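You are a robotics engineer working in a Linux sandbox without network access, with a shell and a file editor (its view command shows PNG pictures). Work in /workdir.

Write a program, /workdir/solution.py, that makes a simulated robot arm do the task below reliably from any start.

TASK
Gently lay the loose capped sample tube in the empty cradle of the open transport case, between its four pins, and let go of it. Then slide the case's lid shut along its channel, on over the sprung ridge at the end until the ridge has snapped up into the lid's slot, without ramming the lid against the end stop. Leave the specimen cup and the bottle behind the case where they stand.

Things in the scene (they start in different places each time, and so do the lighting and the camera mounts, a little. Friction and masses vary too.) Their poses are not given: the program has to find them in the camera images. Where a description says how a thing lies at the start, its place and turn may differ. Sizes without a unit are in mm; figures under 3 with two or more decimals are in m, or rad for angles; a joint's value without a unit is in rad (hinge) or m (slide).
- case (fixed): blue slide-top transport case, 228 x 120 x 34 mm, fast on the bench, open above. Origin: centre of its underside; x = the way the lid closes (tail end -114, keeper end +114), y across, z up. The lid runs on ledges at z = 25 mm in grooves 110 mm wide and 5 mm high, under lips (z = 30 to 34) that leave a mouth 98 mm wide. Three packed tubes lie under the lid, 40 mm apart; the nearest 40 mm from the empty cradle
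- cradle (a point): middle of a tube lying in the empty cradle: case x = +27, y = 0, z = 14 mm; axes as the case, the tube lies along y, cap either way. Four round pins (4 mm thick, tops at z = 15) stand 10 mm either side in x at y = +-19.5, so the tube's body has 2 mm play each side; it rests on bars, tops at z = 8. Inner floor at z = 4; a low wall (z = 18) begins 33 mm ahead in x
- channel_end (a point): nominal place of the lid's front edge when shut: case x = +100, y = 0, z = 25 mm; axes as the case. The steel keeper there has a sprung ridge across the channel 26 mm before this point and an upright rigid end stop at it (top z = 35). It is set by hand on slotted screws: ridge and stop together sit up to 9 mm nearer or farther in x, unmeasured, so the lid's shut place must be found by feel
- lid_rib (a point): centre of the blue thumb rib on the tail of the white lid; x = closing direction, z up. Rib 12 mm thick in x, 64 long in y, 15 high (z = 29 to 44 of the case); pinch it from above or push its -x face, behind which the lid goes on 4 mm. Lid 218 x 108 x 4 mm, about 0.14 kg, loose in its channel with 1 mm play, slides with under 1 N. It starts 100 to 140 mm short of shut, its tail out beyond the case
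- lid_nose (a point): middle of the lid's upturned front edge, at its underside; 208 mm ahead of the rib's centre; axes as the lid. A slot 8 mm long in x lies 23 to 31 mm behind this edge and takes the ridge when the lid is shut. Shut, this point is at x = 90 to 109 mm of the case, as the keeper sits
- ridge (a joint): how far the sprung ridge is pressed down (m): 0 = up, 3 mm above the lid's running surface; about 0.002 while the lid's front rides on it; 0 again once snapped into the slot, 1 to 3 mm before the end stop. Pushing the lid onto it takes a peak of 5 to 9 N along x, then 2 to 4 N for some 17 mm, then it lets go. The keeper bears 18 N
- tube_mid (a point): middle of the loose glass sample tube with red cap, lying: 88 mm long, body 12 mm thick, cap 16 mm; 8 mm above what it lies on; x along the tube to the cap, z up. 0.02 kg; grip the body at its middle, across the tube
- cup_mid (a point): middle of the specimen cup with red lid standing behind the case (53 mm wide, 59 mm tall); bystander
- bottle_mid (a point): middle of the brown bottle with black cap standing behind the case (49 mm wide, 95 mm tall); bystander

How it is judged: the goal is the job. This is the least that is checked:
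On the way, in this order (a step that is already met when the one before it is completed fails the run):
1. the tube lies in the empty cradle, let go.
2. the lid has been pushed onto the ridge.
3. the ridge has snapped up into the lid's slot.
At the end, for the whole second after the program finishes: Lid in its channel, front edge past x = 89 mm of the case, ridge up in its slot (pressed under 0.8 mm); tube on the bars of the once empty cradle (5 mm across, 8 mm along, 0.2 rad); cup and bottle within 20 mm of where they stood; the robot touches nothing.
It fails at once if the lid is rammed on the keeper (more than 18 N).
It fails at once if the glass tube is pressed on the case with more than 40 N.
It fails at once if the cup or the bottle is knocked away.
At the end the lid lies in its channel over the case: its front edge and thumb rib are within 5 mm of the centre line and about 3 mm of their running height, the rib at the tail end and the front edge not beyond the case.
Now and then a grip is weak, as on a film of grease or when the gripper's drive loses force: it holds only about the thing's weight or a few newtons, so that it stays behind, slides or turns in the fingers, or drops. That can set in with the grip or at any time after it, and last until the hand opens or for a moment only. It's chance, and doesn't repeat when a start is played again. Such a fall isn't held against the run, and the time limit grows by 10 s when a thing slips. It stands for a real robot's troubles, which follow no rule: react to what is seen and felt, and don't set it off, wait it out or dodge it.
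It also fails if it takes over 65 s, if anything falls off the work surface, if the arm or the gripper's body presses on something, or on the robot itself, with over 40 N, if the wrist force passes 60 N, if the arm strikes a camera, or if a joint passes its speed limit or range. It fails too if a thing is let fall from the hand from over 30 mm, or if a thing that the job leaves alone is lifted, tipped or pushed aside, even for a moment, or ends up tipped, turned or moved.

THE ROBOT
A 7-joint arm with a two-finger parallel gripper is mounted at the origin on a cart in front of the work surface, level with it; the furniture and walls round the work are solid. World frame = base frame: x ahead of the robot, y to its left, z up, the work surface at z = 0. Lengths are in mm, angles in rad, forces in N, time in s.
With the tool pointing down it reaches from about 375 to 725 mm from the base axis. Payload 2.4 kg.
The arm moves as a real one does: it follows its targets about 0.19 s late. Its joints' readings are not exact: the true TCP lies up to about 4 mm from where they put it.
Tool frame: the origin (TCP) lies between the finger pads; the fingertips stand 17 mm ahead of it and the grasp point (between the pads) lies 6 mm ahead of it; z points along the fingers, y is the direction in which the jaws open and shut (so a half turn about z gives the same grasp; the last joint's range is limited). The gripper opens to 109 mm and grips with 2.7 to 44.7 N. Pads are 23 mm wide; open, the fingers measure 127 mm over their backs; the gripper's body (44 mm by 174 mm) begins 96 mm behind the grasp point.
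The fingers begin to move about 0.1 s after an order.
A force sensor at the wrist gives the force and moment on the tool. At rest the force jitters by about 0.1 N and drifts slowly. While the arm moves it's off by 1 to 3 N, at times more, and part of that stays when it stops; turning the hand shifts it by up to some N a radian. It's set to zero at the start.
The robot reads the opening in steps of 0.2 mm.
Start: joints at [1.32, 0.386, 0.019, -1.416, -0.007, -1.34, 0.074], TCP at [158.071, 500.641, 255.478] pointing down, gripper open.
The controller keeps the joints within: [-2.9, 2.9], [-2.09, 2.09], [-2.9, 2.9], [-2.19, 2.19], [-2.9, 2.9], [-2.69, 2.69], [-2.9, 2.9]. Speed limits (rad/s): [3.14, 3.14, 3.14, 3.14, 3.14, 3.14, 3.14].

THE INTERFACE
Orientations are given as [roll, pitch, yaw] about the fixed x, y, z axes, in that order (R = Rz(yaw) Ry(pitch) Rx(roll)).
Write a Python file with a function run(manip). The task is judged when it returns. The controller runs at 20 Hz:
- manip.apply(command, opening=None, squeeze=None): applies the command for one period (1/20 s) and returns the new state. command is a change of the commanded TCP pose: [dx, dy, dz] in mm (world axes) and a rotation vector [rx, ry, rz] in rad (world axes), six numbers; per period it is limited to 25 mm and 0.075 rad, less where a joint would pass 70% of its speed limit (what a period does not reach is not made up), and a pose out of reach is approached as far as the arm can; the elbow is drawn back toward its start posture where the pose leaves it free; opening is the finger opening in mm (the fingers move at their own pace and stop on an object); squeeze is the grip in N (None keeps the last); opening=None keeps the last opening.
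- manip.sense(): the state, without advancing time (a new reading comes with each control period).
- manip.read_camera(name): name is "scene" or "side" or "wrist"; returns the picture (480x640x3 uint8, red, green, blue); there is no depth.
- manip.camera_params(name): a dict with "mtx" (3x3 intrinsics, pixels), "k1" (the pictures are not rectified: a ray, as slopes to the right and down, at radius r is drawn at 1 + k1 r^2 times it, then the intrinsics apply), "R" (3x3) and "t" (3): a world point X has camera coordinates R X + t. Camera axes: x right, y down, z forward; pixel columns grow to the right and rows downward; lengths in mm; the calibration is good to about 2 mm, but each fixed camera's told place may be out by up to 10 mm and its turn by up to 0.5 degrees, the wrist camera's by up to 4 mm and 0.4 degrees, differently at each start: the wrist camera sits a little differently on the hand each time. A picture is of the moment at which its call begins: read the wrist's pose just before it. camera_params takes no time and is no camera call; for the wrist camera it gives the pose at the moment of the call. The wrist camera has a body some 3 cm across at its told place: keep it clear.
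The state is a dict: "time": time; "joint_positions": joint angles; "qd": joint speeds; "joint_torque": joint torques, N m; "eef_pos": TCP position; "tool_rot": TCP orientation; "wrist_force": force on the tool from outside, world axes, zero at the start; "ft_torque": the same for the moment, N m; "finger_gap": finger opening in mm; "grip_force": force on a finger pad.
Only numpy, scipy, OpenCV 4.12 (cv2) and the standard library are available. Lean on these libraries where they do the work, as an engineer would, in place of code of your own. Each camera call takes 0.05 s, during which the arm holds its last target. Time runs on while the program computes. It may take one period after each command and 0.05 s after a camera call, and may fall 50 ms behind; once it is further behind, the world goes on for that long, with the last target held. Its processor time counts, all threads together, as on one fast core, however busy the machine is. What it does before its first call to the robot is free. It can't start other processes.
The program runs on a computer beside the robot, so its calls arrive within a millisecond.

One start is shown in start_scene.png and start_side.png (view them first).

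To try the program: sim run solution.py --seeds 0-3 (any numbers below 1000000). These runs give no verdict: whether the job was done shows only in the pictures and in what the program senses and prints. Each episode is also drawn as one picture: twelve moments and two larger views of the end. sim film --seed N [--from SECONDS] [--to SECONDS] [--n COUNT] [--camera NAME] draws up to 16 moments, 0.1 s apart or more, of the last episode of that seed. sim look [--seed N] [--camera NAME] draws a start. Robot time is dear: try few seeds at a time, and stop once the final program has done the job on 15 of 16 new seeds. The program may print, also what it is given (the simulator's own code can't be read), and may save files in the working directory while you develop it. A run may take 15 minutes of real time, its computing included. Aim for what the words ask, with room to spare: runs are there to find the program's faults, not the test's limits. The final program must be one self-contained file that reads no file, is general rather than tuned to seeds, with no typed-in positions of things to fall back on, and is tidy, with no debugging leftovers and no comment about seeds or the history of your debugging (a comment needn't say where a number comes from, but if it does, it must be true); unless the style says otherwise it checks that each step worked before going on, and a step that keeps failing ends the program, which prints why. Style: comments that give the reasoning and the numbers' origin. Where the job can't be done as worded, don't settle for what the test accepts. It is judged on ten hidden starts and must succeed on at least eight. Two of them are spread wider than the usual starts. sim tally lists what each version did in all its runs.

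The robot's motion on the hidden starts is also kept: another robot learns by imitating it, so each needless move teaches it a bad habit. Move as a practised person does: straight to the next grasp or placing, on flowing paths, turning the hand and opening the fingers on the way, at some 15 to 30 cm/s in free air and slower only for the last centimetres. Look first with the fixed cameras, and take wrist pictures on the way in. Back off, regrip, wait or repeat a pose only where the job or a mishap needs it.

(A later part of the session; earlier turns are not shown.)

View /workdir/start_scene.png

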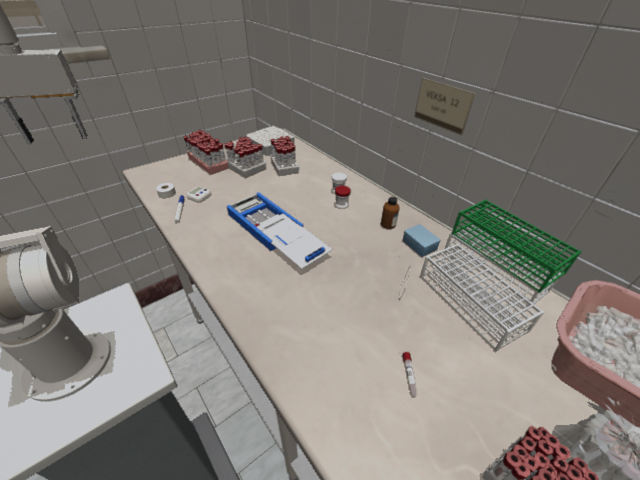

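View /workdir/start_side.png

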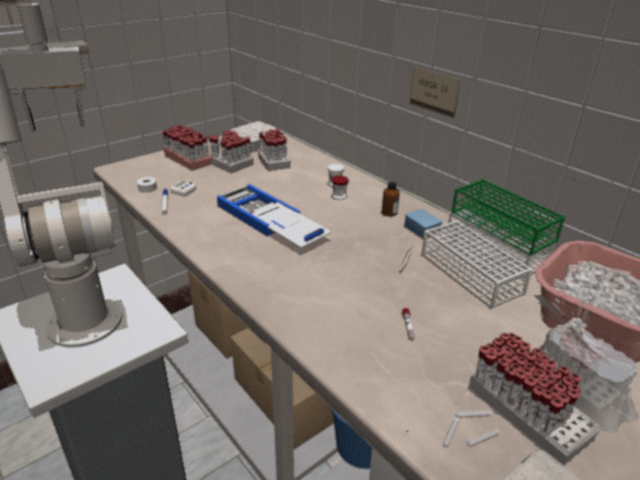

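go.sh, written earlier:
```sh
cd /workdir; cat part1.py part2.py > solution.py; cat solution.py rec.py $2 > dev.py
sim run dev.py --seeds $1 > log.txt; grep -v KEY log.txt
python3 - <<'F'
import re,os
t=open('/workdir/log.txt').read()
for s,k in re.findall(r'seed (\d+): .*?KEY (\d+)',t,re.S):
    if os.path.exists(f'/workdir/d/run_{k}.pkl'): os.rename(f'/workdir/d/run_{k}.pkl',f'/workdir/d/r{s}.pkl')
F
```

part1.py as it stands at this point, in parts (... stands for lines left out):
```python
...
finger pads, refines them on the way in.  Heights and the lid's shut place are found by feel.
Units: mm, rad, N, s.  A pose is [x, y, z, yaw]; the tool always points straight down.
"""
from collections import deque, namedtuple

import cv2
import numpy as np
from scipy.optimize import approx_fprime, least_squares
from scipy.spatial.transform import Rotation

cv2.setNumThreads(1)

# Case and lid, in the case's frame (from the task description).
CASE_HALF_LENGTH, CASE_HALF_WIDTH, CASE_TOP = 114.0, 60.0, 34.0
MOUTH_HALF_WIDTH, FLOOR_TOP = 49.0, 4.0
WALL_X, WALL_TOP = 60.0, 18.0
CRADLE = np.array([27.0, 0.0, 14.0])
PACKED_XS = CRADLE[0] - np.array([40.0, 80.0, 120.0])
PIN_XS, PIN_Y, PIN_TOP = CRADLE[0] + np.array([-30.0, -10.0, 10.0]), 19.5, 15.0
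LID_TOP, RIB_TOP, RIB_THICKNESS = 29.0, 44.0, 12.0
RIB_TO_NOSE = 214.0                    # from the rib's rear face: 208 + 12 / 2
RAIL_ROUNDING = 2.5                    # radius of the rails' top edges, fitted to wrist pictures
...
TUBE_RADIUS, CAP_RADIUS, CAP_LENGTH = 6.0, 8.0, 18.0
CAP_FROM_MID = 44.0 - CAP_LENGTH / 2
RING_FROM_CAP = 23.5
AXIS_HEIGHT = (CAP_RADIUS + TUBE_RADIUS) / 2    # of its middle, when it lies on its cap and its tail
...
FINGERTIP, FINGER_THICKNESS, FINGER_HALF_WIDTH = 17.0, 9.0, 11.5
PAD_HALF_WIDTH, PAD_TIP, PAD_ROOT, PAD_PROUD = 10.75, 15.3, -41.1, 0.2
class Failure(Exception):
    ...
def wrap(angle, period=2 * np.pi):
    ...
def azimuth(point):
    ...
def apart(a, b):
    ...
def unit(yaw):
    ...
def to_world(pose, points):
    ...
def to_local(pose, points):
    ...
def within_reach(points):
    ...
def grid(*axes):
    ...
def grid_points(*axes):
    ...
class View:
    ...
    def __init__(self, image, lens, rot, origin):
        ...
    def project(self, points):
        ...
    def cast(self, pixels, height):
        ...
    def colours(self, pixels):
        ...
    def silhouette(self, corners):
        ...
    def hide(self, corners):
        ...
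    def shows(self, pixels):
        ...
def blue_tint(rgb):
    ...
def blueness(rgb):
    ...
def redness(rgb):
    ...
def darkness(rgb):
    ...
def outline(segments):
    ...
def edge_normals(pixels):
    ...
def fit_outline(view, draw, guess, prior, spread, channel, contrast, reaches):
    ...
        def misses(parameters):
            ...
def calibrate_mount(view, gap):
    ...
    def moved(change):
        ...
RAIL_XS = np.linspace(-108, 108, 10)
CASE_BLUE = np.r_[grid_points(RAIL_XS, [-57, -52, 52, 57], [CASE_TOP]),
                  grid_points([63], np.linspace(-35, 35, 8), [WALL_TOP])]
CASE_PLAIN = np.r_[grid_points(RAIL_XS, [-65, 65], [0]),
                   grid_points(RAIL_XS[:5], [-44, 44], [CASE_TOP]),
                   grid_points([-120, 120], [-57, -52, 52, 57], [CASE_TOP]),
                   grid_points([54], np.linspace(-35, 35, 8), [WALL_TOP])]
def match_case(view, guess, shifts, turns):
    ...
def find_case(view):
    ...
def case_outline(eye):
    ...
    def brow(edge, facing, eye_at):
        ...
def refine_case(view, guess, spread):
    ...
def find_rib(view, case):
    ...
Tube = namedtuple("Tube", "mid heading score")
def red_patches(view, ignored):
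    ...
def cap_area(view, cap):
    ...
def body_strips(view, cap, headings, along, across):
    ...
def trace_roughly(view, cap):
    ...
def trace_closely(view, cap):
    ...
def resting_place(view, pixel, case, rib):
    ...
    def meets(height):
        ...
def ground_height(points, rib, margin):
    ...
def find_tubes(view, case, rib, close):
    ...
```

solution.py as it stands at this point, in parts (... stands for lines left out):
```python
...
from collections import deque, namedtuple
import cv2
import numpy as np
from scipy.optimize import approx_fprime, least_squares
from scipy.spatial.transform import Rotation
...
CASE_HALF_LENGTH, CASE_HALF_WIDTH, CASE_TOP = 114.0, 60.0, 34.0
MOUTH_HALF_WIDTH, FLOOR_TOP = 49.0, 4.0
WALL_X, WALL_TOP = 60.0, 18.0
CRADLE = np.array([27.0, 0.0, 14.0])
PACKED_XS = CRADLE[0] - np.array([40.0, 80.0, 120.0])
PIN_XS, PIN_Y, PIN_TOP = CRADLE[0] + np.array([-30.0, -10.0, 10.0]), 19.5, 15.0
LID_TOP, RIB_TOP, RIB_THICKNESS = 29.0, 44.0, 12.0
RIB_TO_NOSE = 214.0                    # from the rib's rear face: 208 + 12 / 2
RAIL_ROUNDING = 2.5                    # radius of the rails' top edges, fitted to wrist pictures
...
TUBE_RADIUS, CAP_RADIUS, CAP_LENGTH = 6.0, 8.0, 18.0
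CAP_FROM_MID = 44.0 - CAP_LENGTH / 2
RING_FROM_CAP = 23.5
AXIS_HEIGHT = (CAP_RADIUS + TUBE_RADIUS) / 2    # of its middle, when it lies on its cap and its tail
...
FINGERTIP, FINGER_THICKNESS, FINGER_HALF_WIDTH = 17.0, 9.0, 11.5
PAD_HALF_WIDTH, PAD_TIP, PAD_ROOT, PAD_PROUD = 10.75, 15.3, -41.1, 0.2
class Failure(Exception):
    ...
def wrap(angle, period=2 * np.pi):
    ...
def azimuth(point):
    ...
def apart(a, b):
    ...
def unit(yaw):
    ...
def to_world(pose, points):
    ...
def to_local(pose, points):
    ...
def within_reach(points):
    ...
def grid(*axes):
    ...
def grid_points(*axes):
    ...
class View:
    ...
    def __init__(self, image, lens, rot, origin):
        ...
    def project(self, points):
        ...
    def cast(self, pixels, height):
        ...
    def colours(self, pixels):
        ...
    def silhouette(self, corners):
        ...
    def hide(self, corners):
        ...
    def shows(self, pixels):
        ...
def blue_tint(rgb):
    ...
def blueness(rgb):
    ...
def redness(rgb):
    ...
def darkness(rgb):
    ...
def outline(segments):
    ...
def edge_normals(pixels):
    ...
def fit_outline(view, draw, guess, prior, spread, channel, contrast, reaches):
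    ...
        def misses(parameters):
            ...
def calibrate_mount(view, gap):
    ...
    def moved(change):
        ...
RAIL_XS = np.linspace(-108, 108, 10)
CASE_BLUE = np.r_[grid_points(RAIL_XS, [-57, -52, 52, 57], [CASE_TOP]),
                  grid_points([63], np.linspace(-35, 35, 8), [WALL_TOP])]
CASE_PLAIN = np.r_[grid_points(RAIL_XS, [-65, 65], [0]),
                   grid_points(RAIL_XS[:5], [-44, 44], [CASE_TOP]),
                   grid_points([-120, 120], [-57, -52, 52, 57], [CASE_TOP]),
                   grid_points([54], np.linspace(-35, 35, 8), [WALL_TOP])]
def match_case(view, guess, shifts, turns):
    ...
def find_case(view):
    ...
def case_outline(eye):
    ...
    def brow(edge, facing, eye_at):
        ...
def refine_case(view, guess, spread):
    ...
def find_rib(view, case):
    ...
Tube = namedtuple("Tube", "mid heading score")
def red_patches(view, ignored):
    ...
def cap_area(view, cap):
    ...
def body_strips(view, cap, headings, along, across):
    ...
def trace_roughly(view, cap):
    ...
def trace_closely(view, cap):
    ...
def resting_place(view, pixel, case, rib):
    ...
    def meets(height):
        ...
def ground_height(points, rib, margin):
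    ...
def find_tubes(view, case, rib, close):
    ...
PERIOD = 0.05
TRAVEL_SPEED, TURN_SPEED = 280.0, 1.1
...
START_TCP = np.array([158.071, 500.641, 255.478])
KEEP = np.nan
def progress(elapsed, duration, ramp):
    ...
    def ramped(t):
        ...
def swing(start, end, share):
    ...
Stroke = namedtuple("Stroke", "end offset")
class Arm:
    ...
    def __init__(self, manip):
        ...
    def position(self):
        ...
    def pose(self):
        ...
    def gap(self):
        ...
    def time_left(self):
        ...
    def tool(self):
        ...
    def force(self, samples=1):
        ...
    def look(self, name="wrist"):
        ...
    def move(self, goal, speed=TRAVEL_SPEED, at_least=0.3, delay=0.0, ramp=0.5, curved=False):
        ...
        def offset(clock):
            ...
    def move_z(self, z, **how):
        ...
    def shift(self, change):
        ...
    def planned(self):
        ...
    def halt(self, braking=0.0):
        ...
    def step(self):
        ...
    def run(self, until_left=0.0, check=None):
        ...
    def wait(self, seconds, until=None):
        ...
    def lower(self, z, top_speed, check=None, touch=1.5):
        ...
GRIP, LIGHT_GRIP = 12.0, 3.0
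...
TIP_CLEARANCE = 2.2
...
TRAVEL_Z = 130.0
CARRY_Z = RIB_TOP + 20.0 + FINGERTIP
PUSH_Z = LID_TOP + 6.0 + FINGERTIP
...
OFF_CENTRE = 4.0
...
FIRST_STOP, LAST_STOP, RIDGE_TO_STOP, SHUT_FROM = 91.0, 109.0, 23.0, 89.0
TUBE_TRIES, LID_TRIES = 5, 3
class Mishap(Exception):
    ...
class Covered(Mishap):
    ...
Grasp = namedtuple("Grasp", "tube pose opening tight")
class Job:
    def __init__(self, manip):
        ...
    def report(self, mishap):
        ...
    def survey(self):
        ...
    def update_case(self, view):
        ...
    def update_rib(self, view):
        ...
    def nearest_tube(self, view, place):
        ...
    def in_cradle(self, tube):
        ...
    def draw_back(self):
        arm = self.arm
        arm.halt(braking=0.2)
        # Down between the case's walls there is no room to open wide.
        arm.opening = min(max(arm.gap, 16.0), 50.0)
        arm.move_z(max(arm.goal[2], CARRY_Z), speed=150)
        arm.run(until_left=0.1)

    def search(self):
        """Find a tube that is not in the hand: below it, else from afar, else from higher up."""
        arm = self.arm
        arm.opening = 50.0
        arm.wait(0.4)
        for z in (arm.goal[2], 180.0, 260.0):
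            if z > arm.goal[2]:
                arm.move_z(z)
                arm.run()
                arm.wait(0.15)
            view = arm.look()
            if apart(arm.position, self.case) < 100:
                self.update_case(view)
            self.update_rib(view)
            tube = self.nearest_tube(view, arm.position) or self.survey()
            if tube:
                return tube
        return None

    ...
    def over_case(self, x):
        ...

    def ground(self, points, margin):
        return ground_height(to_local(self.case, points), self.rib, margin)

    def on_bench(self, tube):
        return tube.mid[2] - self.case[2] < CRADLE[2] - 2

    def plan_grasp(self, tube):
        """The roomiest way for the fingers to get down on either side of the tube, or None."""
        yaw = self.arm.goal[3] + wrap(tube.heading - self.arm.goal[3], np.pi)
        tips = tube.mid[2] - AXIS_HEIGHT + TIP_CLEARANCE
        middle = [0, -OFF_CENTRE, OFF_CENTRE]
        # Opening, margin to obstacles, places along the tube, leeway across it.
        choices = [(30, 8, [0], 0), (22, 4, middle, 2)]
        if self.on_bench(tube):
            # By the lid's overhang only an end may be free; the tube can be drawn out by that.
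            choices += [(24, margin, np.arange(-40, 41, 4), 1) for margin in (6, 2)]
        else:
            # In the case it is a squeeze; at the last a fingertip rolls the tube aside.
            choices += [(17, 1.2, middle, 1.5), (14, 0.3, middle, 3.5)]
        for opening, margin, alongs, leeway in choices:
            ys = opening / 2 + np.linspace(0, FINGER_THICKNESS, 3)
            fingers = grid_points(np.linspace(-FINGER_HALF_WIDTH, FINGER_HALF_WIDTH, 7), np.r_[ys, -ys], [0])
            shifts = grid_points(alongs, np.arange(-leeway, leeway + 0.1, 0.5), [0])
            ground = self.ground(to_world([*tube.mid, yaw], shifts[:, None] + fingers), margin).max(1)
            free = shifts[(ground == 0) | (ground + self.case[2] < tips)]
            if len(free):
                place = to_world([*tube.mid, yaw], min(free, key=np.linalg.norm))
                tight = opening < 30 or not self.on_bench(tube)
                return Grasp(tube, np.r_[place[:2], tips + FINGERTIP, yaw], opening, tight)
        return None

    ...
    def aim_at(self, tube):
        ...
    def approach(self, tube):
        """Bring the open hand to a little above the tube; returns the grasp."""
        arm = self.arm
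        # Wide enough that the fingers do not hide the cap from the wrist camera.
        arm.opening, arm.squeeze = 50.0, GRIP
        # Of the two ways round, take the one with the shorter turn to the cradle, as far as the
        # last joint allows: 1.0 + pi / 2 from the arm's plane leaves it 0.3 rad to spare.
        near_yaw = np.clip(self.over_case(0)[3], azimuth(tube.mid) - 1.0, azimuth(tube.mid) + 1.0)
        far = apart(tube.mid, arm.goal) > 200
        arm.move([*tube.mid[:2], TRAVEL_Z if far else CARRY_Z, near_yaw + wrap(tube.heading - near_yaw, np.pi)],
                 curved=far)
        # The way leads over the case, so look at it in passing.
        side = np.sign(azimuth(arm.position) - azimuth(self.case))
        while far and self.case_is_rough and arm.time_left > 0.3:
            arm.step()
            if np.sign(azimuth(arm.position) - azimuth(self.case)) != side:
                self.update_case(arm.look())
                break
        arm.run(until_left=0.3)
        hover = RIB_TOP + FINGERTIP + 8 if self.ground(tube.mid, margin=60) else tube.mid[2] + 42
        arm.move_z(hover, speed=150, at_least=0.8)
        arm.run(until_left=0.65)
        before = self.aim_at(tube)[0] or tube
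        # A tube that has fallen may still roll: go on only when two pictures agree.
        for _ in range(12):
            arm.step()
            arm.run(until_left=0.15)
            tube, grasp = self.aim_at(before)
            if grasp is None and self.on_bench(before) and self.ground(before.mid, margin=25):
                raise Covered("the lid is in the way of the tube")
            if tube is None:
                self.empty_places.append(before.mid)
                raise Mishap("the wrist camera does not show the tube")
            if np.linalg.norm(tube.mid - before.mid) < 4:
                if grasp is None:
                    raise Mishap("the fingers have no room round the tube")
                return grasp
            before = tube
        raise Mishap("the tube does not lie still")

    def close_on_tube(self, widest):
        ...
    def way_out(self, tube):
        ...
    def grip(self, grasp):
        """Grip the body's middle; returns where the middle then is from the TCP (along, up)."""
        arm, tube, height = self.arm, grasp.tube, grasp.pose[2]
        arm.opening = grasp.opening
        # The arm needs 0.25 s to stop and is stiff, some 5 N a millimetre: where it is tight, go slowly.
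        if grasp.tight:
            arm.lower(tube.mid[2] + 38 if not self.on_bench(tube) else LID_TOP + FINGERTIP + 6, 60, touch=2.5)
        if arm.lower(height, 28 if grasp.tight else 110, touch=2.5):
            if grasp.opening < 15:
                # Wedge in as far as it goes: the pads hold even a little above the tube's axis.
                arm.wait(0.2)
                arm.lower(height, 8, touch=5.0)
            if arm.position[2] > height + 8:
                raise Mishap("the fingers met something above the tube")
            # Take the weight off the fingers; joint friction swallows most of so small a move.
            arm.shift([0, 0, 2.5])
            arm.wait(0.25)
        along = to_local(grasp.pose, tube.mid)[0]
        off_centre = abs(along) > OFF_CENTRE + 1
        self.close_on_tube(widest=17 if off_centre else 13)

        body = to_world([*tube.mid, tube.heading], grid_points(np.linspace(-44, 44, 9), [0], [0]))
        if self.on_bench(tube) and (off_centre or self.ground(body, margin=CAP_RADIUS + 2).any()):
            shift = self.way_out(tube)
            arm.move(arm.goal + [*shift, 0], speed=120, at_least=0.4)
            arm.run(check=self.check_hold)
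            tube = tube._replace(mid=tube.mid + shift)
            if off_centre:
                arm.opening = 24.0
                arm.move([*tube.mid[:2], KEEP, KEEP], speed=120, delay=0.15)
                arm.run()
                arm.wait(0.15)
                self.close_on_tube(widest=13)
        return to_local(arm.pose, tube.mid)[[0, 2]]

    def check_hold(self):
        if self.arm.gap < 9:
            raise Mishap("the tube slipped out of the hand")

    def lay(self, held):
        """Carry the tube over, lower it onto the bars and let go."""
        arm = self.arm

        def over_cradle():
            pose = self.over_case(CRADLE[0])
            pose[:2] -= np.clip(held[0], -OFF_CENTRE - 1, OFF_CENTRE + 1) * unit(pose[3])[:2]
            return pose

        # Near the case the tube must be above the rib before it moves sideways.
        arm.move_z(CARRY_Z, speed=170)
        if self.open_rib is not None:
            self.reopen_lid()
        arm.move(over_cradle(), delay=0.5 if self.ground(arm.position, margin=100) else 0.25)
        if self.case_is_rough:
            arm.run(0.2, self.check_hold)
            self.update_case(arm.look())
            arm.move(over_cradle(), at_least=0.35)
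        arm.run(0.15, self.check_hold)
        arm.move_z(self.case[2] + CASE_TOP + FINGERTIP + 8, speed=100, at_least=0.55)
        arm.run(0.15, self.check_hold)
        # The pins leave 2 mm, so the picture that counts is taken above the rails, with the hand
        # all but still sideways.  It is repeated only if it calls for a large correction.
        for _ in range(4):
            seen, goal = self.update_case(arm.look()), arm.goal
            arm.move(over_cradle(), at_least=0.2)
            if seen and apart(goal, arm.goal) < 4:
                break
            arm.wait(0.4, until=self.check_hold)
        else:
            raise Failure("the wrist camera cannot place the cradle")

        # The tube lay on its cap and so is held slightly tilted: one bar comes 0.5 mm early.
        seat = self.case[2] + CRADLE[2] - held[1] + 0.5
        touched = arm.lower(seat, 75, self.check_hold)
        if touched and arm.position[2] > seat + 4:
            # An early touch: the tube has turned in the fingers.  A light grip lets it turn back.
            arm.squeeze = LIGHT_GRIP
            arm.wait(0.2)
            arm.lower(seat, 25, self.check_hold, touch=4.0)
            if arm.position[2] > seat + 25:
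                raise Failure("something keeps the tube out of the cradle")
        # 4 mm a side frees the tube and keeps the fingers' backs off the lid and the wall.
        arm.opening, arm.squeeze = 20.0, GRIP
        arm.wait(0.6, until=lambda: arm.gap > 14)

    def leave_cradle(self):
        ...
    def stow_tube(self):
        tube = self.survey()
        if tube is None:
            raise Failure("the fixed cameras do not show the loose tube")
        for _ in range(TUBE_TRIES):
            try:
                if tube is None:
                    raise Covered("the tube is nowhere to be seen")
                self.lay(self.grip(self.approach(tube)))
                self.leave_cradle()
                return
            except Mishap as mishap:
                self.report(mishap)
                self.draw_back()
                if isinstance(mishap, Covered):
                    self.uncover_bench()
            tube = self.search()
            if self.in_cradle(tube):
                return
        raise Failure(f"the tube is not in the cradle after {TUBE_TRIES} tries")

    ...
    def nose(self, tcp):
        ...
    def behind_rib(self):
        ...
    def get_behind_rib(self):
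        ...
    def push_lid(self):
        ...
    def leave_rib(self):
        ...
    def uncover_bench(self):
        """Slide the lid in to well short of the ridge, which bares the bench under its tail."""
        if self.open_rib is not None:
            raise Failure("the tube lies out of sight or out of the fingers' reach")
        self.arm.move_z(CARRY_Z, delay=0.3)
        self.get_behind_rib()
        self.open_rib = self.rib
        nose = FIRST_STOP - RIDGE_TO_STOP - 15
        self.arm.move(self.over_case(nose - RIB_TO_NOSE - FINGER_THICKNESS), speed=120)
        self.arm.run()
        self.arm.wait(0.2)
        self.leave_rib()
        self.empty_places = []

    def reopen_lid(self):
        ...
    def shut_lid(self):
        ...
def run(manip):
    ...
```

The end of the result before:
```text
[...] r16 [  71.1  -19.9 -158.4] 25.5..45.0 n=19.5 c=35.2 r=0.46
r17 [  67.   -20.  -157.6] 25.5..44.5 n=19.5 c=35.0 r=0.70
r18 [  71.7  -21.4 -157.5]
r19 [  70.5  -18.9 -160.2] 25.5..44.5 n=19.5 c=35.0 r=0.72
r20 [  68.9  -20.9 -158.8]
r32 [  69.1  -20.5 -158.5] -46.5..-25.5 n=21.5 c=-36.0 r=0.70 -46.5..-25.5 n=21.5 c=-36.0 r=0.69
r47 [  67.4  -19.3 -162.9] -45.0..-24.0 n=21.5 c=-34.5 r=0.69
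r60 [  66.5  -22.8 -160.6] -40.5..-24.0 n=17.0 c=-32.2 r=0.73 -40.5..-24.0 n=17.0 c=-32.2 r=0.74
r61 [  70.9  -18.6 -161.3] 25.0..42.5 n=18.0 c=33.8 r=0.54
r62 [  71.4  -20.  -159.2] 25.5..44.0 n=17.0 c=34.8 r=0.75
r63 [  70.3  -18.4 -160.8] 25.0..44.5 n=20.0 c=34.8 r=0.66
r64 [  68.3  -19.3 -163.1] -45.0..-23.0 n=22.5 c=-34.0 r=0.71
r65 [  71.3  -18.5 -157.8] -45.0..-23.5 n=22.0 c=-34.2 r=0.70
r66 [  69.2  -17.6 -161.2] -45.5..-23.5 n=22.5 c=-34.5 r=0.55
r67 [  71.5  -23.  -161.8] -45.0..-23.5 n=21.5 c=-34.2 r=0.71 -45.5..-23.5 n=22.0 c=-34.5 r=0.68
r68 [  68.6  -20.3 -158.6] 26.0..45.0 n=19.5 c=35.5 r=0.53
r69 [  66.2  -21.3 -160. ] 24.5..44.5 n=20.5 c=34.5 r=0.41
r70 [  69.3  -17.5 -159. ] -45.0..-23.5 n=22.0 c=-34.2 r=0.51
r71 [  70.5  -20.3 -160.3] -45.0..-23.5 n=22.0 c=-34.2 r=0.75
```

```bash
cd /workdir; python3 - <<'E'
s=open('part1.py').read()
s=s.replace("from scipy.optimize","from scipy import ndimage\nfrom scipy.optimize")
s+='''

def held_offset(view, hand, depth):
    """Where along the hand's x axis the held tube's middle is, going by its cap; None if unseen."""
    # The finger nearer the camera hides most of a cap that points away, but not its other flank.
    xs = np.arange(-60, 60, 0.5)
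    red = redness(view.colours(view.project(to_world(hand, grid(xs, [-7, -6, -5], [depth])[:, :, 0])))).max(1)
    runs = [xs[run] for run in ndimage.find_objects(ndimage.label(red > max(0.15, red.max() / 2))[0])]
    cap = max(runs, key=len, default=xs[:0])
    if len(cap) < 20:
        return None
    # With the tube centred, the cap's red was seen to begin 25.5 mm out on the camera's side and
    # 23.5 mm out on the other.
    return cap[0] - 25.5 if cap[0] > 0 else cap[-1] + 23.5
'''
open('part1.py','w').write(s)
s=open('part2.py').read()
a=s.index("        body = to_world([*tube.mid");b=s.index("    def check_hold")
s=s[:a]+'''        held = to_local(arm.pose, tube.mid)[[0, 2]]
        if off_centre or self.under_lid(tube):
            shift = self.way_out(tube)
            print("  drag", shift, along)  # DEV
            arm.move(arm.goal + [*shift, 0], speed=120, at_least=0.4)
            arm.run(check=self.check_hold)
            if off_centre:
                arm.opening = 24.0
                arm.move([*(tube.mid + shift)[:2], KEEP, KEEP], speed=120, delay=0.15)
                arm.run()
                arm.wait(0.15)
                self.close_on_tube(widest=13)
                held = to_local(arm.pose, tube.mid + shift)[[0, 2]]
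        print("  gap", arm.gap, held, arm.state["time"])  # DEV
        return held

'''+s[b:]
s=s.replace("else 13)\n\n        held","else 13)\n        held")
s=s.replace('''    def plan_grasp(''','''    def under_lid(self, tube, margin=CAP_RADIUS + 2):
        """Whether any of a tube on the bench lies under the lid, or within the margin of it or the case."""
        axis = to_world([*tube.mid, tube.heading], grid_points(np.linspace(-44, 44, 9), [0], [0]))
        return self.on_bench(tube) and self.ground(axis, margin).any()

    def plan_grasp(''')
s=s.replace("self.on_bench(before) and self.ground(before.mid, margin=25):","self.under_lid(before, margin=20):")
s=s.replace('''    def lay(self, held):
        """Carry the tube over, lower it onto the bars and let go."""
        arm = self.arm
''','''    def lay(self, held):
        """Carry the tube over, lower it onto the bars and let go."""
        arm, (along, depth) = self.arm, held
''').replace("np.clip(held[0], -OFF_CENTRE - 1, OFF_CENTRE + 1) * unit","along * unit").replace("- held[1] + 0.5","- depth + 1.0")
s=s.replace("        # The tube lay on its cap and so is held slightly tilted: one bar comes 0.5 mm early.\n","        # The tube lay on its cap and so is held slightly tilted: it meets one bar up to 1 mm early.\n")
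s=s.replace('''            seen, goal = self.update_case(arm.look()), arm.goal
            arm.move(over_cradle(), at_least=0.2)
            if seen and apart(goal, arm.goal) < 4:
''','''            view, goal = arm.look(), arm.goal
            seen = self.update_case(view)
            # A weak grip may have let the tube slide, and its ends have only 5 mm to the rails.
            offset = held_offset(view, arm.pose, depth)
            print("  offset", offset, along)  # DEV
            if offset is not None and abs(offset) < 15:
                along = offset
            arm.move(over_cradle(), at_least=0.2)
            across, lengthways, _ = np.abs(to_local(self.case, arm.goal[:3]) - to_local(self.case, goal[:3]))
            if seen and across < 7 and lengthways < 3.5:
''')
s=s.replace('''        self.arm.move_z(CARRY_Z, delay=0.3)
        self.get_behind_rib()
''','''        arm = self.arm
        if self.case_is_rough:
            arm.move([*self.case[:2], TRAVEL_Z, self.over_case(0)[3]], curved=True)
            arm.run()
            arm.wait(0.2)
            if not self.update_case(arm.look()):
                raise Failure("the wrist camera does not show the case")
        arm.move_z(CARRY_Z, delay=0.3)
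        self.get_behind_rib()
''').replace('''        self.arm.move(self.over_case(nose - RIB_TO_NOSE - FINGER_THICKNESS), speed=120)
        self.arm.run()
        self.arm.wait(0.2)
''','''        arm.move(self.over_case(nose - RIB_TO_NOSE - FINGER_THICKNESS), speed=120)
        arm.run()
        arm.wait(0.2)
''')
s=s.replace('''        if tube is None:
            raise Failure("the fixed cameras do not show the loose tube")
''','')
open('part2.py','w').write(s)
E
bash go.sh 65 | grep -v match; python3 - <<'E'
import pickle,numpy as np
d=pickle.load(open('/workdir/d/r68.pkl','rb'));L=d['log'];t=np.array([x[2]['time'] for x in L]);P=np.array([x[2]['eef_pos'] for x in L])
v=np.linalg.norm(np.diff(P,axis=0),axis=1)/np.diff(t);print(' '.join('%.0f'%x for x in v))
E
cat part2.py | grep -v '# DEV$'
```

```text
seed 65: ran (18.5 s)
  peaks (forces smoothed over 0.04 s; joint_speed as a share of its limit): {'wrist_N': 7.33, 'joint_speed': 0.46}
  printed:
      case [544.54   2.16  -2.96   1.44] [ -4.3   -3.92 170.62]
      aim (array([-267.13,   13.23,    8.48]), 3.03, 0.69) -235.5 (30, array([  0. ,   0. , -12.2]))
      aim (array([-266.17,   12.8 ,    8.48]), 3.03, 0.75) -234.5 (30, array([  0. ,   0. , -12.2]))
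      drag [ -3.21 -24.79   0.  ] 0.0
      gap 11.448 [  0.33 -12.  ] 6.05
      case [544.32   5.7   -2.27   1.44] [24.98 -1.44 70.03]
      offset 0.0 0.32817359758516895
      seat False 0.24 [27.23  0.11 27.24] [  0.33 -12.  ] 9.7
      cradle -0.8 -0.0 0.05 0.71
      shut 85.2 23.3 5.4 2.5 16.15
      end nose 107.5 1.0
    Done: the tube is in the cradle and the lid is shut.
    END t=17.15
1 run
0 0 0 6 11 90 137 170 209 242 267 286 297 304 308 310 312 313 314 315 315 316 317 317 318 319 320 320 321 321 322 323 324 324 325 326 326 327 328 328 329 330 330 331 331 324 253 276 385 389 381 377 354 334 336 336 336 337 336 336 337 337 337 337 350 348 349 350 348 346 343 313 199 176 132 78 59 69 92 96 135 153 155 157 146 132 116 80 48 44 51 65 78 82 76 66 55 44 35 28 22 17 11 7 5 5 5 5 5 2 1 0 0 1 9 33 55 86 114 135 148 163 183 192 218 232 249 263 272 278 281 283 283 280 281 281 282 282 282 282 283 282 282 281 279 281 281 280 280 281 282 282 279 279 279 279 277 271 257 236 208 172 127 84 50 33 38 45 67 72 69 48 44 50 59 66 70 72 72 66 57 48 39 31 25 19 14 4 1 1 16 4 4 9 12 15 29 63 95 123 139 143 137 121 98 72 47 35 45 100 153 189 221 246 262 271 276 278 279 280 280 281 283 282 277 234 237 239 189 129 85 51 34 38 53 77 85 93 86 68 49 32 24 51 82 97 125 157 153 152 149 149 144 139 135 70 51 40 30 25 23 20 17 15 13 10 34 36 34 35 33 33 34 33 32 30 27 18 3 2 3 11 20 9 7 34 62 47 36 28 24 21 18 16 14 12 10 10 10 10 15 48 5 6 1 1 6 22 41 88 99 107 83 90 107 112 107 92 71 48 29


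# ---------------------------------------------------------------- the arm

PERIOD = 0.05
TRAVEL_SPEED, TURN_SPEED = 280.0, 1.1
# Commands are changes to the controller's target, which begins at the stated start pose.
START_TCP = np.array([158.071, 500.641, 255.478])
KEEP = np.nan


def progress(elapsed, duration, ramp):
    """0 to 1 at a steady speed, with a cosine ramp of the speed at either end."""
    def ramped(t):
        t = max(t, 0.0)
        return t - ramp / 2 if t > ramp else t / 2 - ramp / (2 * np.pi) * np.sin(np.pi * t / ramp)

    return (ramped(elapsed) - ramped(elapsed - duration + ramp)) / (duration - ramp)


def swing(start, end, share):
    """A point on a path round the base: a long straight one could pass too near to it."""
    a, b = (np.r_[np.hypot(p[0], p[1]), azimuth(p), p[2:]] for p in (start, end))
    radius, bearing, z, yaw = a + share * (b - a)
    return np.array([radius * np.cos(bearing), radius * np.sin(bearing), z, yaw])


Stroke = namedtuple("Stroke", "end offset")


class Arm:
    """Moves the hand by overlapping strokes, so that corners round off and corrections blend in."""

    def __init__(self, manip):
        self.manip = manip
        self.state = manip.sense()
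        self.clock, self.stepped_at = 0.0, np.inf
        self.opening = self.squeeze = None
        # The resting arm reads a millimetre or so beside its target, held there by friction.
        start = START_TCP if np.linalg.norm(self.position - START_TCP) < 3 else self.position
        self.sent = self.anchor = self.goal = np.r_[start, self.state["tool_rot"][2]]
        self.strokes, self.velocity = [], np.zeros(4)
        self.forces = deque([self.state["wrist_force"]], maxlen=8)

        lens, tool = manip.camera_params("wrist"), self.tool()
        told = View(manip.read_camera("wrist"), lens, lens["R"] @ tool.as_matrix(),
                    tool.inv().apply(-lens["R"].T @ lens["t"] - self.position))
        self.mount = calibrate_mount(told, self.gap)

    @property
    def position(self):
        return self.state["eef_pos"]

    @property
    def pose(self):
        return np.r_[self.position, self.state["tool_rot"][2]]

    @property
    def gap(self):
        return self.state["finger_gap"]

    @property
    def time_left(self):
        return max((stroke.end - self.clock for stroke in self.strokes), default=0.0)

    def tool(self):
        return Rotation.from_euler("xyz", self.state["tool_rot"])

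    def force(self, samples=1):
        return np.mean(list(self.forces)[-samples:], axis=0)

    def look(self, name="wrist"):
        self.state, lens = self.manip.sense(), self.manip.camera_params(name)
        image = self.manip.read_camera(name)
        if name != "wrist":
            return View(image, lens, lens["R"], -lens["R"].T @ lens["t"])
        tool, (rot, origin) = self.tool(), self.mount
        view = View(image, lens, rot @ tool.inv().as_matrix(), self.position + tool.apply(origin))
        # Each finger and its knuckle, as boxes a little larger than they look.
        for side in (-1, 1):
            for inner, outer, zs in ((0, 13, [-75, 18]), (-3, 36, [-90, -71])):
                ys = side * (self.gap / 2 + np.array([inner, outer]))
                view.hide(self.position + tool.apply(grid_points([-12, 13], ys, zs)))
        return view

    def move(self, goal, speed=TRAVEL_SPEED, at_least=0.3, delay=0.0, ramp=0.5, curved=False):
        """Add a stroke from the present goal to a new one, without waiting for it."""
        start, end = self.goal, np.where(np.isnan(goal), self.goal, goal)
        cruise = max(np.linalg.norm((end - start)[:3]) / speed, abs(end[3] - start[3]) / TURN_SPEED)
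        duration = max(cruise + min(ramp, np.sqrt(cruise * ramp)), at_least)
        ramp, begin = min(ramp, duration / 2), self.clock + delay

        def offset(clock):
            share = progress(clock - begin, duration, ramp)
            return swing(start, end, share) - start if curved else share * (end - start)

        self.strokes.append(Stroke(begin + duration, offset))
        self.goal = end

    def move_z(self, z, **how):
        self.move([KEEP, KEEP, z, KEEP], **how)

    def shift(self, change):
        """Move the target at once, for steering by feel."""
        self.anchor, self.goal = self.anchor + np.r_[change, 0], self.goal + np.r_[change, 0]

    def planned(self):
        return sum((stroke.offset(self.clock) for stroke in self.strokes), self.anchor)

    def halt(self, braking=0.0):
        """Drop the strokes and come to rest, evenly over the braking time."""
        self.anchor = self.goal = self.planned()
        self.strokes = []
        if braking:
            begin, coast = self.clock, self.velocity * braking / 2
            self.strokes = [Stroke(begin + braking, lambda t: coast * (1 - max(0, 1 - (t - begin) / braking) ** 2))]
            self.goal = self.goal + coast

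    def step(self):
        # A picture costs a period; the path makes up for one, but does not leap after a longer stall.
        elapsed = PERIOD + np.clip(self.manip.sense()["time"] - self.stepped_at, 0, PERIOD)
        self.clock += elapsed
        change = self.planned() - self.sent
        self.anchor = sum((s.offset(s.end) for s in self.strokes if s.end <= self.clock), self.anchor)
        self.strokes = [s for s in self.strokes if s.end > self.clock]
        # Keep inside the controller's limits per period, which would swallow the excess.
        change /= max(1.0, np.linalg.norm(change[:3]) / 24, abs(change[3]) / 0.07)
        self.sent, self.velocity = self.sent + change, change / elapsed
        self.state = self.manip.apply(np.r_[change[:3], 0, 0, change[3]], self.opening, self.squeeze)
        self.stepped_at = self.state["time"]
        self.forces.append(self.state["wrist_force"])

    def run(self, until_left=0.0, check=None):
        """Follow the strokes until so many seconds of them are left."""
        while self.time_left > until_left + 1e-6:
            self.step()
            if check:
                check()

    def wait(self, seconds, until=None):
        for _ in range(round(seconds / PERIOD)):
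            self.step()
            if until and until():
                break

    def lower(self, z, top_speed, check=None, touch=1.5):
        """Go down to z, slower the nearer, but stop at a touch.  Returns whether there was one."""
        speed, rest = 0.0, self.force(4)[2]
        for _ in range(round(4 / PERIOD)):
            left = self.goal[2] - z
            if left < 0.01 and self.position[2] < z + 0.7:
                break
            speed = min(speed + 30, 8 + 4.5 * left, top_speed)
            self.shift([0, 0, -min(speed * PERIOD, left)])
            self.step()
            # The reading is noisier while the arm is fast, and wanders; a touch is sudden.
            if self.force()[2] - rest > touch + (1.5 if self.position[2] - self.sent[2] > 5 else 0):
                self.halt()
                self.shift([0, 0, self.position[2] - self.goal[2]])
                return True
            rest += 0.15 * (self.force()[2] - rest)
            if check:
                check()
        return False


# ---------------------------------------------------------------- the job

# Ample for a 0.2 N tube, yet it slides in the fingers well before it is pressed with 40 N.
GRIP, LIGHT_GRIP = 12.0, 3.0
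# The fingertips stop this far above what the tube lies on: no scraping, but well below its axis.
TIP_CLEARANCE = 2.2
# TCP heights at which the fingertips clear the 95 mm bottle; clear the rib by 20 mm; and are
# 6 mm above the lid, which leaves 9 mm of the rib to push on.
TRAVEL_Z = 130.0
CARRY_Z = RIB_TOP + 20.0 + FINGERTIP
PUSH_Z = LID_TOP + 6.0 + FINGERTIP
# Between the pins the pads have 6 mm to spare along the tube, so it may be held this far off centre.
OFF_CENTRE = 4.0
# Case x of the lid's nose.  The stop is at 91 to 109, the ridge's centre 26 before it, and the
# nose meets the ridge firmly about 23 before it (as felt).
FIRST_STOP, LAST_STOP, RIDGE_TO_STOP, SHUT_FROM = 91.0, 109.0, 23.0, 89.0
TUBE_TRIES, LID_TRIES = 5, 3


class Mishap(Exception):
    """This try went wrong in a way that another one can mend."""


class Covered(Mishap):
    """The tube seems to lie under the lid's overhanging tail."""


Grasp = namedtuple("Grasp", "tube pose opening tight")


class Job:
    def __init__(self, manip):
        self.arm = Arm(manip)
        self.case = self.rib = None
        self.case_is_rough = True
        self.from_afar = {}
        self.empty_places = []
        self.open_rib = None    # where the rib belongs, while the lid is slid in to get at the tube

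    def report(self, mishap):
        print(f"{self.arm.state['time']:.1f} s: {mishap}")

    # Where things are.

    def survey(self):
        """The loose tube as the fixed cameras show it, or None.

        A fixed camera misplaces things by up to 30 mm, so each keeps its own idea of the case.
        """
        sightings = []
        for name in ("scene", "side"):
            view = self.arm.look(name)
            case, rib = self.from_afar.get(name) or find_case(view)
            if case is not None:
                self.from_afar[name] = case, rib
                sightings += [tube for tube in find_tubes(view, case, rib, close=False)
                              if all(apart(tube.mid, place) > 30 for place in self.empty_places)]
        if not self.from_afar:
            raise Failure("the fixed cameras do not show the case and its lid")
        if self.case is None:
            self.case, self.rib = next(iter(self.from_afar.values()))
        # Red things off the bench land in different places for the two cameras; the tube does not.
        groups = [[other for other in sightings if apart(tube.mid, other.mid) < 50] for tube in sightings]
        best = max(groups, key=lambda group: (len(group), sum(tube.score for tube in group)), default=None)
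        return best and best[0]._replace(mid=np.mean([tube.mid for tube in best], axis=0))

    def update_case(self, view):
        """Improve the case's pose by a wrist picture; returns whether its edges fitted."""
        pose = None if self.case_is_rough else refine_case(view, self.case, [3, 2, 0.4, 0.02])
        if pose is None:
            # Matching the pattern reaches farther than the edge search and bears motion blur.
            guess, score = match_case(view, self.case, np.arange(-32, 33, 4), np.linspace(-0.06, 0.06, 5))
            pose = refine_case(view, guess, [10, 10, 2, 0.05])
            if self.case_is_rough and score > 0.45:
                self.case = guess
        if pose is not None:
            self.case, self.case_is_rough = pose, False
        return pose is not None

    def update_rib(self, view):
        rib = find_rib(view, self.case)
        if rib is not None:
            self.rib = rib
        return rib is not None

    def nearest_tube(self, view, place):
        tubes = find_tubes(view, self.case, self.rib, close=True)
        return min(tubes, key=lambda tube: apart(tube.mid, place), default=None)

    def in_cradle(self, tube):
        """With 2 mm of play and a mm or two of doubt: a tube farther off lies on or beyond the pins."""
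        if tube is None or self.case_is_rough:
            return False
        across, along, _ = to_local(self.case, tube.mid) - CRADLE
        askew = wrap(tube.heading - self.case[3] - np.pi / 2, np.pi)
        return abs(across) < 4 and abs(along) < 7 and abs(askew) < 0.15

    def draw_back(self):
        arm = self.arm
        arm.halt(braking=0.2)
        # Down between the case's walls there is no room to open wide.
        arm.opening = min(max(arm.gap, 16.0), 50.0)
        arm.move_z(max(arm.goal[2], CARRY_Z), speed=150)
        arm.run(until_left=0.1)

    def search(self):
        """Find a tube that is not in the hand: below it, else from afar, else from higher up."""
        arm = self.arm
        arm.opening = 50.0
        arm.wait(0.4)
        for z in (arm.goal[2], 180.0, 260.0):
            if z > arm.goal[2]:
                arm.move_z(z)
                arm.run()
                arm.wait(0.15)
            view = arm.look()
            if apart(arm.position, self.case) < 100:
                self.update_case(view)
            self.update_rib(view)
            tube = self.nearest_tube(view, arm.position) or self.survey()
            if tube:
                return tube
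        return None

    # Where the hand goes.

    def over_case(self, x):
        """On the centre line, jaws along it, the wrist camera on the side away from the base."""
        bearing = azimuth(self.case)
        return np.r_[to_world(self.case, [x, 0, 0])[:2], KEEP,
                     bearing + wrap(self.case[3] + np.pi / 2 - bearing, np.pi)]

    def ground(self, points, margin):
        return ground_height(to_local(self.case, points), self.rib, margin)

    def on_bench(self, tube):
        return tube.mid[2] - self.case[2] < CRADLE[2] - 2

    def under_lid(self, tube, margin=CAP_RADIUS + 2):
        """Whether any of a tube on the bench lies under the lid, or within the margin of it or the case."""
< truncated lines 325-348 >
...g.norm))
                tight = opening < 30 or not self.on_bench(tube)
                return Grasp(tube, np.r_[place[:2], tips + FINGERTIP, yaw], opening, tight)
        return None

    # The tube.

    def aim_at(self, tube):
        """Correct the approach by a wrist picture; returns the tube as seen, and the grasp."""
        view = self.arm.look()
        self.update_rib(view)
        seen = self.nearest_tube(view, tube.mid)
        grasp = seen and self.plan_grasp(seen)
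        if seen:
            self.arm.move([*grasp.pose[:2], KEEP, grasp.pose[3]] if grasp else [*seen.mid[:2], KEEP, KEEP], 150)
        return seen, grasp

    def approach(self, tube):
        """Bring the open hand to a little above the tube; returns the grasp."""
        arm = self.arm
        # Wide enough that the fingers do not hide the cap from the wrist camera.
        arm.opening, arm.squeeze = 50.0, GRIP
        # Of the two ways round, take the one with the shorter turn to the cradle, as far as the
        # last joint allows: 1.0 + pi / 2 from the arm's plane leaves it 0.3 rad to spare.
        near_yaw = np.clip(self.over_case(0)[3], azimuth(tube.mid) - 1.0, azimuth(tube.mid) + 1.0)
        far = apart(tube.mid, arm.goal) > 200
        arm.move([*tube.mid[:2], TRAVEL_Z if far else CARRY_Z, near_yaw + wrap(tube.heading - near_yaw, np.pi)],
                 curved=far)
        # The way leads over the case, so look at it in passing.
        side = np.sign(azimuth(arm.position) - azimuth(self.case))
        while far and self.case_is_rough and arm.time_left > 0.3:
            arm.step()
            if np.sign(azimuth(arm.position) - azimuth(self.case)) != side:
                self.update_case(arm.look())
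                break
        arm.run(until_left=0.3)
        hover = RIB_TOP + FINGERTIP + 8 if self.ground(tube.mid, margin=60) else tube.mid[2] + 42
        arm.move_z(hover, speed=150, at_least=0.8)
        arm.run(until_left=0.65)
        before = self.aim_at(tube)[0] or tube
        # A tube that has fallen may still roll: go on only when two pictures agree.
        for _ in range(12):
            arm.step()
            arm.run(until_left=0.15)
            tube, grasp = self.aim_at(before)
            if grasp is None and self.under_lid(before, margin=20):
                raise Covered("the lid is in the way of the tube")
            if tube is None:
                self.empty_places.append(before.mid)
                raise Mishap("the wrist camera does not show the tube")
            if np.linalg.norm(tube.mid - before.mid) < 4:
                if grasp is None:
                    raise Mishap("the fingers have no room round the tube")
                return grasp
            before = tube
        raise Mishap("the tube does not lie still")

    def close_on_tube(self, widest):
        arm = self.arm
        arm.opening = 0.0
        arm.wait(0.8, until=lambda: arm.gap < 8 or arm.gap < widest and arm.state["grip_force"] > 0.6 * GRIP)
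        if not 9 < arm.gap < widest:
            raise Mishap(f"the jaws closed to {arm.gap:.0f} mm, not on the tube")

    def way_out(self, tube):
        """The shift, straight away from the lid, after which the tube and the fingers are clear of it."""
        point = to_local(self.case, self.arm.position)[:2]
        away = point - np.clip(point, [self.rib, -MOUTH_HALF_WIDTH], [CASE_HALF_LENGTH, MOUTH_HALF_WIDTH])
        away = unit(self.case[3] + np.arctan2(away[1], away[0]))
        room = np.r_[grid_points(np.linspace(-44, 44, 9), [-8, 8], [0]), grid_points([-12, 0, 12], [-21, 21], [0])]
        for distance in range(0, 120, 5):
            if not self.ground(to_world([*tube.mid, tube.heading], room) + distance * away, margin=6).any():
                return distance * away
        raise Mishap("the tube cannot be drawn clear of the case")

    def grip(self, grasp):
        """Grip the body's middle; returns where the middle then is from the TCP (along, up)."""
        arm, tube, height = self.arm, grasp.tube, grasp.pose[2]
        arm.opening = grasp.opening
        # The arm needs 0.25 s to stop and is stiff, some 5 N a millimetre: where it is tight, go slowly.
        if grasp.tight:
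            arm.lower(tube.mid[2] + 38 if not self.on_bench(tube) else LID_TOP + FINGERTIP + 6, 60, touch=2.5)
        if arm.lower(height, 28 if grasp.tight else 110, touch=2.5):
            if grasp.opening < 15:
                # Wedge in as far as it goes: the pads hold even a little above the tube's axis.
                arm.wait(0.2)
                arm.lower(height, 8, touch=5.0)
            if arm.position[2] > height + 8:
                raise Mishap("the fingers met something above the tube")
            # Take the weight off the fingers; joint friction swallows most of so small a move.
            arm.shift([0, 0, 2.5])
            arm.wait(0.25)
        along = to_local(grasp.pose, tube.mid)[0]
        off_centre = abs(along) > OFF_CENTRE + 1
        self.close_on_tube(widest=17 if off_centre else 13)
        held = to_local(arm.pose, tube.mid)[[0, 2]]
        if off_centre or self.under_lid(tube):
            shift = self.way_out(tube)
            arm.move(arm.goal + [*shift, 0], speed=120, at_least=0.4)
            arm.run(check=self.check_hold)
            if off_centre:
                arm.opening = 24.0
                arm.move([*(tube.mid + shift)[:2], KEEP, KEEP], speed=120, delay=0.15)
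                arm.run()
                arm.wait(0.15)
                self.close_on_tube(widest=13)
                held = to_local(arm.pose, tube.mid + shift)[[0, 2]]
        return held

    def check_hold(self):
        if self.arm.gap < 9:
            raise Mishap("the tube slipped out of the hand")

    def lay(self, held):
        """Carry the tube over, lower it onto the bars and let go."""
        arm, (along, depth) = self.arm, held

        def over_cradle():
            pose = self.over_case(CRADLE[0])
            pose[:2] -= along * unit(pose[3])[:2]
            return pose

        # Near the case the tube must be above the rib before it moves sideways.
        arm.move_z(CARRY_Z, speed=170)
        if self.open_rib is not None:
            self.reopen_lid()
        arm.move(over_cradle(), delay=0.5 if self.ground(arm.position, margin=100) else 0.25)
        if self.case_is_rough:
            arm.run(0.2, self.check_hold)
            self.update_case(arm.look())
            arm.move(over_cradle(), at_least=0.35)
        arm.run(0.15, self.check_hold)
        arm.move_z(self.case[2] + CASE_TOP + FINGERTIP + 8, speed=100, at_least=0.55)
        arm.run(0.15, self.check_hold)
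        # The pins leave 2 mm, so the picture that counts is taken above the rails, with the hand
        # all but still sideways.  It is repeated only if it calls for a large correction.
        for _ in range(4):
            view, goal = arm.look(), arm.goal
            seen = self.update_case(view)
            # A weak grip may have let the tube slide, and its ends have only 5 mm to the rails.
            offset = held_offset(view, arm.pose, depth)
            if offset is not None and abs(offset) < 15:
                along = offset
            arm.move(over_cradle(), at_least=0.2)
            across, lengthways, _ = np.abs(to_local(self.case, arm.goal[:3]) - to_local(self.case, goal[:3]))
            if seen and across < 7 and lengthways < 3.5:
                break
            arm.wait(0.4, until=self.check_hold)
        else:
            raise Failure("the wrist camera cannot place the cradle")

        # The tube lay on its cap and so is held slightly tilted: it meets one bar up to 1 mm early.
        seat = self.case[2] + CRADLE[2] - depth + 1.0
        touched = arm.lower(seat, 75, self.check_hold)
        if touched and arm.position[2] > seat + 4:
            # An early touch: the tube has turned in the fingers.  A light grip lets it turn back.
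            arm.squeeze = LIGHT_GRIP
            arm.wait(0.2)
            arm.lower(seat, 25, self.check_hold, touch=4.0)
            if arm.position[2] > seat + 25:
                raise Failure("something keeps the tube out of the cradle")
        # 4 mm a side frees the tube and keeps the fingers' backs off the lid and the wall.
        arm.opening, arm.squeeze = 20.0, GRIP
        arm.wait(0.6, until=lambda: arm.gap > 14)

    def leave_cradle(self):
        """Rise and set off for the rib, checking on the way that the tube lies as it should."""
        arm = self.arm
        arm.move_z(CARRY_Z, speed=170)
        arm.run(until_left=0.15)
        arm.move(self.behind_rib())
        # The fingers may hide the cap at first, but not once the hand is some way on.
        for wait in (0.2, 0.25):
            arm.wait(wait)
            if self.in_cradle(self.nearest_tube(arm.look(), to_world(self.case, CRADLE))):
                return
        raise Mishap("the tube is not seen in the cradle")

    def stow_tube(self):
        tube = self.survey()
        for _ in range(TUBE_TRIES):
            try:
                if tube is None:
                    raise Covered("the tube is nowhere to be seen")
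                self.lay(self.grip(self.approach(tube)))
                self.leave_cradle()
                return
            except Mishap as mishap:
                self.report(mishap)
                self.draw_back()
                if isinstance(mishap, Covered):
                    self.uncover_bench()
            tube = self.search()
            if self.in_cradle(tube):
                return
        raise Failure(f"the tube is not in the cradle after {TUBE_TRIES} tries")

    # The lid.

    def nose(self, tcp):
        """Case x of the lid's nose when the shut fingers, with the TCP here, are against the rib."""
        return to_local(self.case, tcp[:3])[0] + FINGER_THICKNESS + RIB_TO_NOSE

    def behind_rib(self):
        return self.over_case(self.rib - FINGER_THICKNESS - 12)

    def get_behind_rib(self):
        arm = self.arm
        arm.opening = 0.0
        arm.move(self.behind_rib())
        arm.run(until_left=0.45)
        # If it is not seen now, allow for its being some 8 mm farther back than it looked from afar.
        if not self.update_rib(arm.look()):
            self.rib -= 8
        arm.move(self.behind_rib())
        arm.run(until_left=0.15)
        arm.move_z(self.case[2] + PUSH_Z, speed=120)
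        arm.run(until_left=0.1)

    def push_lid(self):
        """Push briskly while the lid is free, steadily over the ridge, and creep to the end stop.

        The ridge snaps up 1 to 3 mm before the stop, so the stop, felt the right distance after
        the ridge, shows that it has.  A push of 5 to 7 N on it is far from the 18 N it bears.
        """
        arm, ahead = self.arm, unit(self.case[3])
        free_until = FIRST_STOP - RIDGE_TO_STOP - 6
        speed, ridge, free, riding = 0.0, None, [], []
        while True:
            target = self.nose(arm.goal)
            if ridge is None:
                wanted = np.clip(5 * (free_until + 3 - target), 28, 150)
            else:
                wanted = np.clip(3 * (ridge + RIDGE_TO_STOP - 2 - target), 10, 18)
            speed = min(speed + 30, wanted)
            arm.shift(ahead * speed * PERIOD)
            arm.step()
            nose, reading = self.nose(arm.position), -arm.force() @ ahead
            # The sensor's zero, with the lid's slight friction in it, is taken while the lid runs free.
            if not free or nose < free_until and reading < np.median(free[-8:]) + 2.5:
                free.append(reading)
            push = reading - np.median(free[-8:])
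            # The ridge takes at least 5 N to climb.
            if ridge is None and nose > free_until and push > 3:
                ridge = nose
            past = 0 if ridge is None else nose - ridge
            if 6 < past < RIDGE_TO_STOP - 6:
                riding.append(push)
            if past > RIDGE_TO_STOP - 5 and push > np.clip(np.median(riding or [4]) + 2, 5, 7):
                return
            if push > 13:
                raise Mishap(f"the lid jams with its nose at x = {nose:.0f} mm")
            if nose > LAST_STOP + 8 or target > LAST_STOP + 25:
                raise Mishap("the ridge and the end stop were not felt")

    def leave_rib(self):
        """Back off before rising, as the arm is still sprung against the rib, and see where it is."""
        arm = self.arm
        self.rib = self.nose(arm.position) - RIB_TO_NOSE
        arm.move(self.over_case(to_local(self.case, arm.position)[0] - 22), speed=100, ramp=0.15)
        arm.move_z(CARRY_Z + 10, speed=150, delay=0.2)
        arm.run()
        arm.wait(0.1)
        self.update_rib(arm.look())

    def uncover_bench(self):
        """Slide the lid in to well short of the ridge, which bares the bench under its tail."""
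        if self.open_rib is not None:
            raise Failure("the tube lies out of sight or out of the fingers' reach")
        arm = self.arm
        if self.case_is_rough:
            arm.move([*self.case[:2], TRAVEL_Z, self.over_case(0)[3]], curved=True)
            arm.run()
            arm.wait(0.2)
            if not self.update_case(arm.look()):
                raise Failure("the wrist camera does not show the case")
        arm.move_z(CARRY_Z, delay=0.3)
        self.get_behind_rib()
        self.open_rib = self.rib
        nose = FIRST_STOP - RIDGE_TO_STOP - 15
        arm.move(self.over_case(nose - RIB_TO_NOSE - FINGER_THICKNESS), speed=120)
        arm.run()
        arm.wait(0.2)
        self.leave_rib()
        self.empty_places = []

    def reopen_lid(self):
        """Push the rib back to where it was, with the back of a finger and the tube still in hand."""
        arm = self.arm
        reach = RIB_THICKNESS + FINGER_THICKNESS + TUBE_RADIUS
        arm.move(self.over_case(self.rib + reach + 8), delay=0.5)
        arm.run(check=self.check_hold)
        arm.lower(self.case[2] + PUSH_Z + 2, 75, self.check_hold)
        arm.move(self.over_case(self.open_rib + reach), speed=100)
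        arm.run(check=self.check_hold)
        self.rib, self.open_rib = self.open_rib, None
        arm.move(arm.goal + [*8 * unit(self.case[3]), 0])
        arm.move_z(CARRY_Z, speed=170, delay=0.2)

    def shut_lid(self):
        for _ in range(LID_TRIES):
            self.get_behind_rib()
            felt = True
            try:
                self.push_lid()
            except Mishap as mishap:
                self.report(mishap)
                felt = False
            self.leave_rib()
            if felt and self.rib + RIB_TO_NOSE > SHUT_FROM - 2:
                return
        raise Failure(f"the lid is not shut after {LID_TRIES} tries")


def run(manip):
    try:
        job = Job(manip)
        job.stow_tube()
        job.shut_lid()
        print("Done: the tube is in the cradle and the lid is shut.")
    except Failure as failure:
        print("Gave up:", failure)
```

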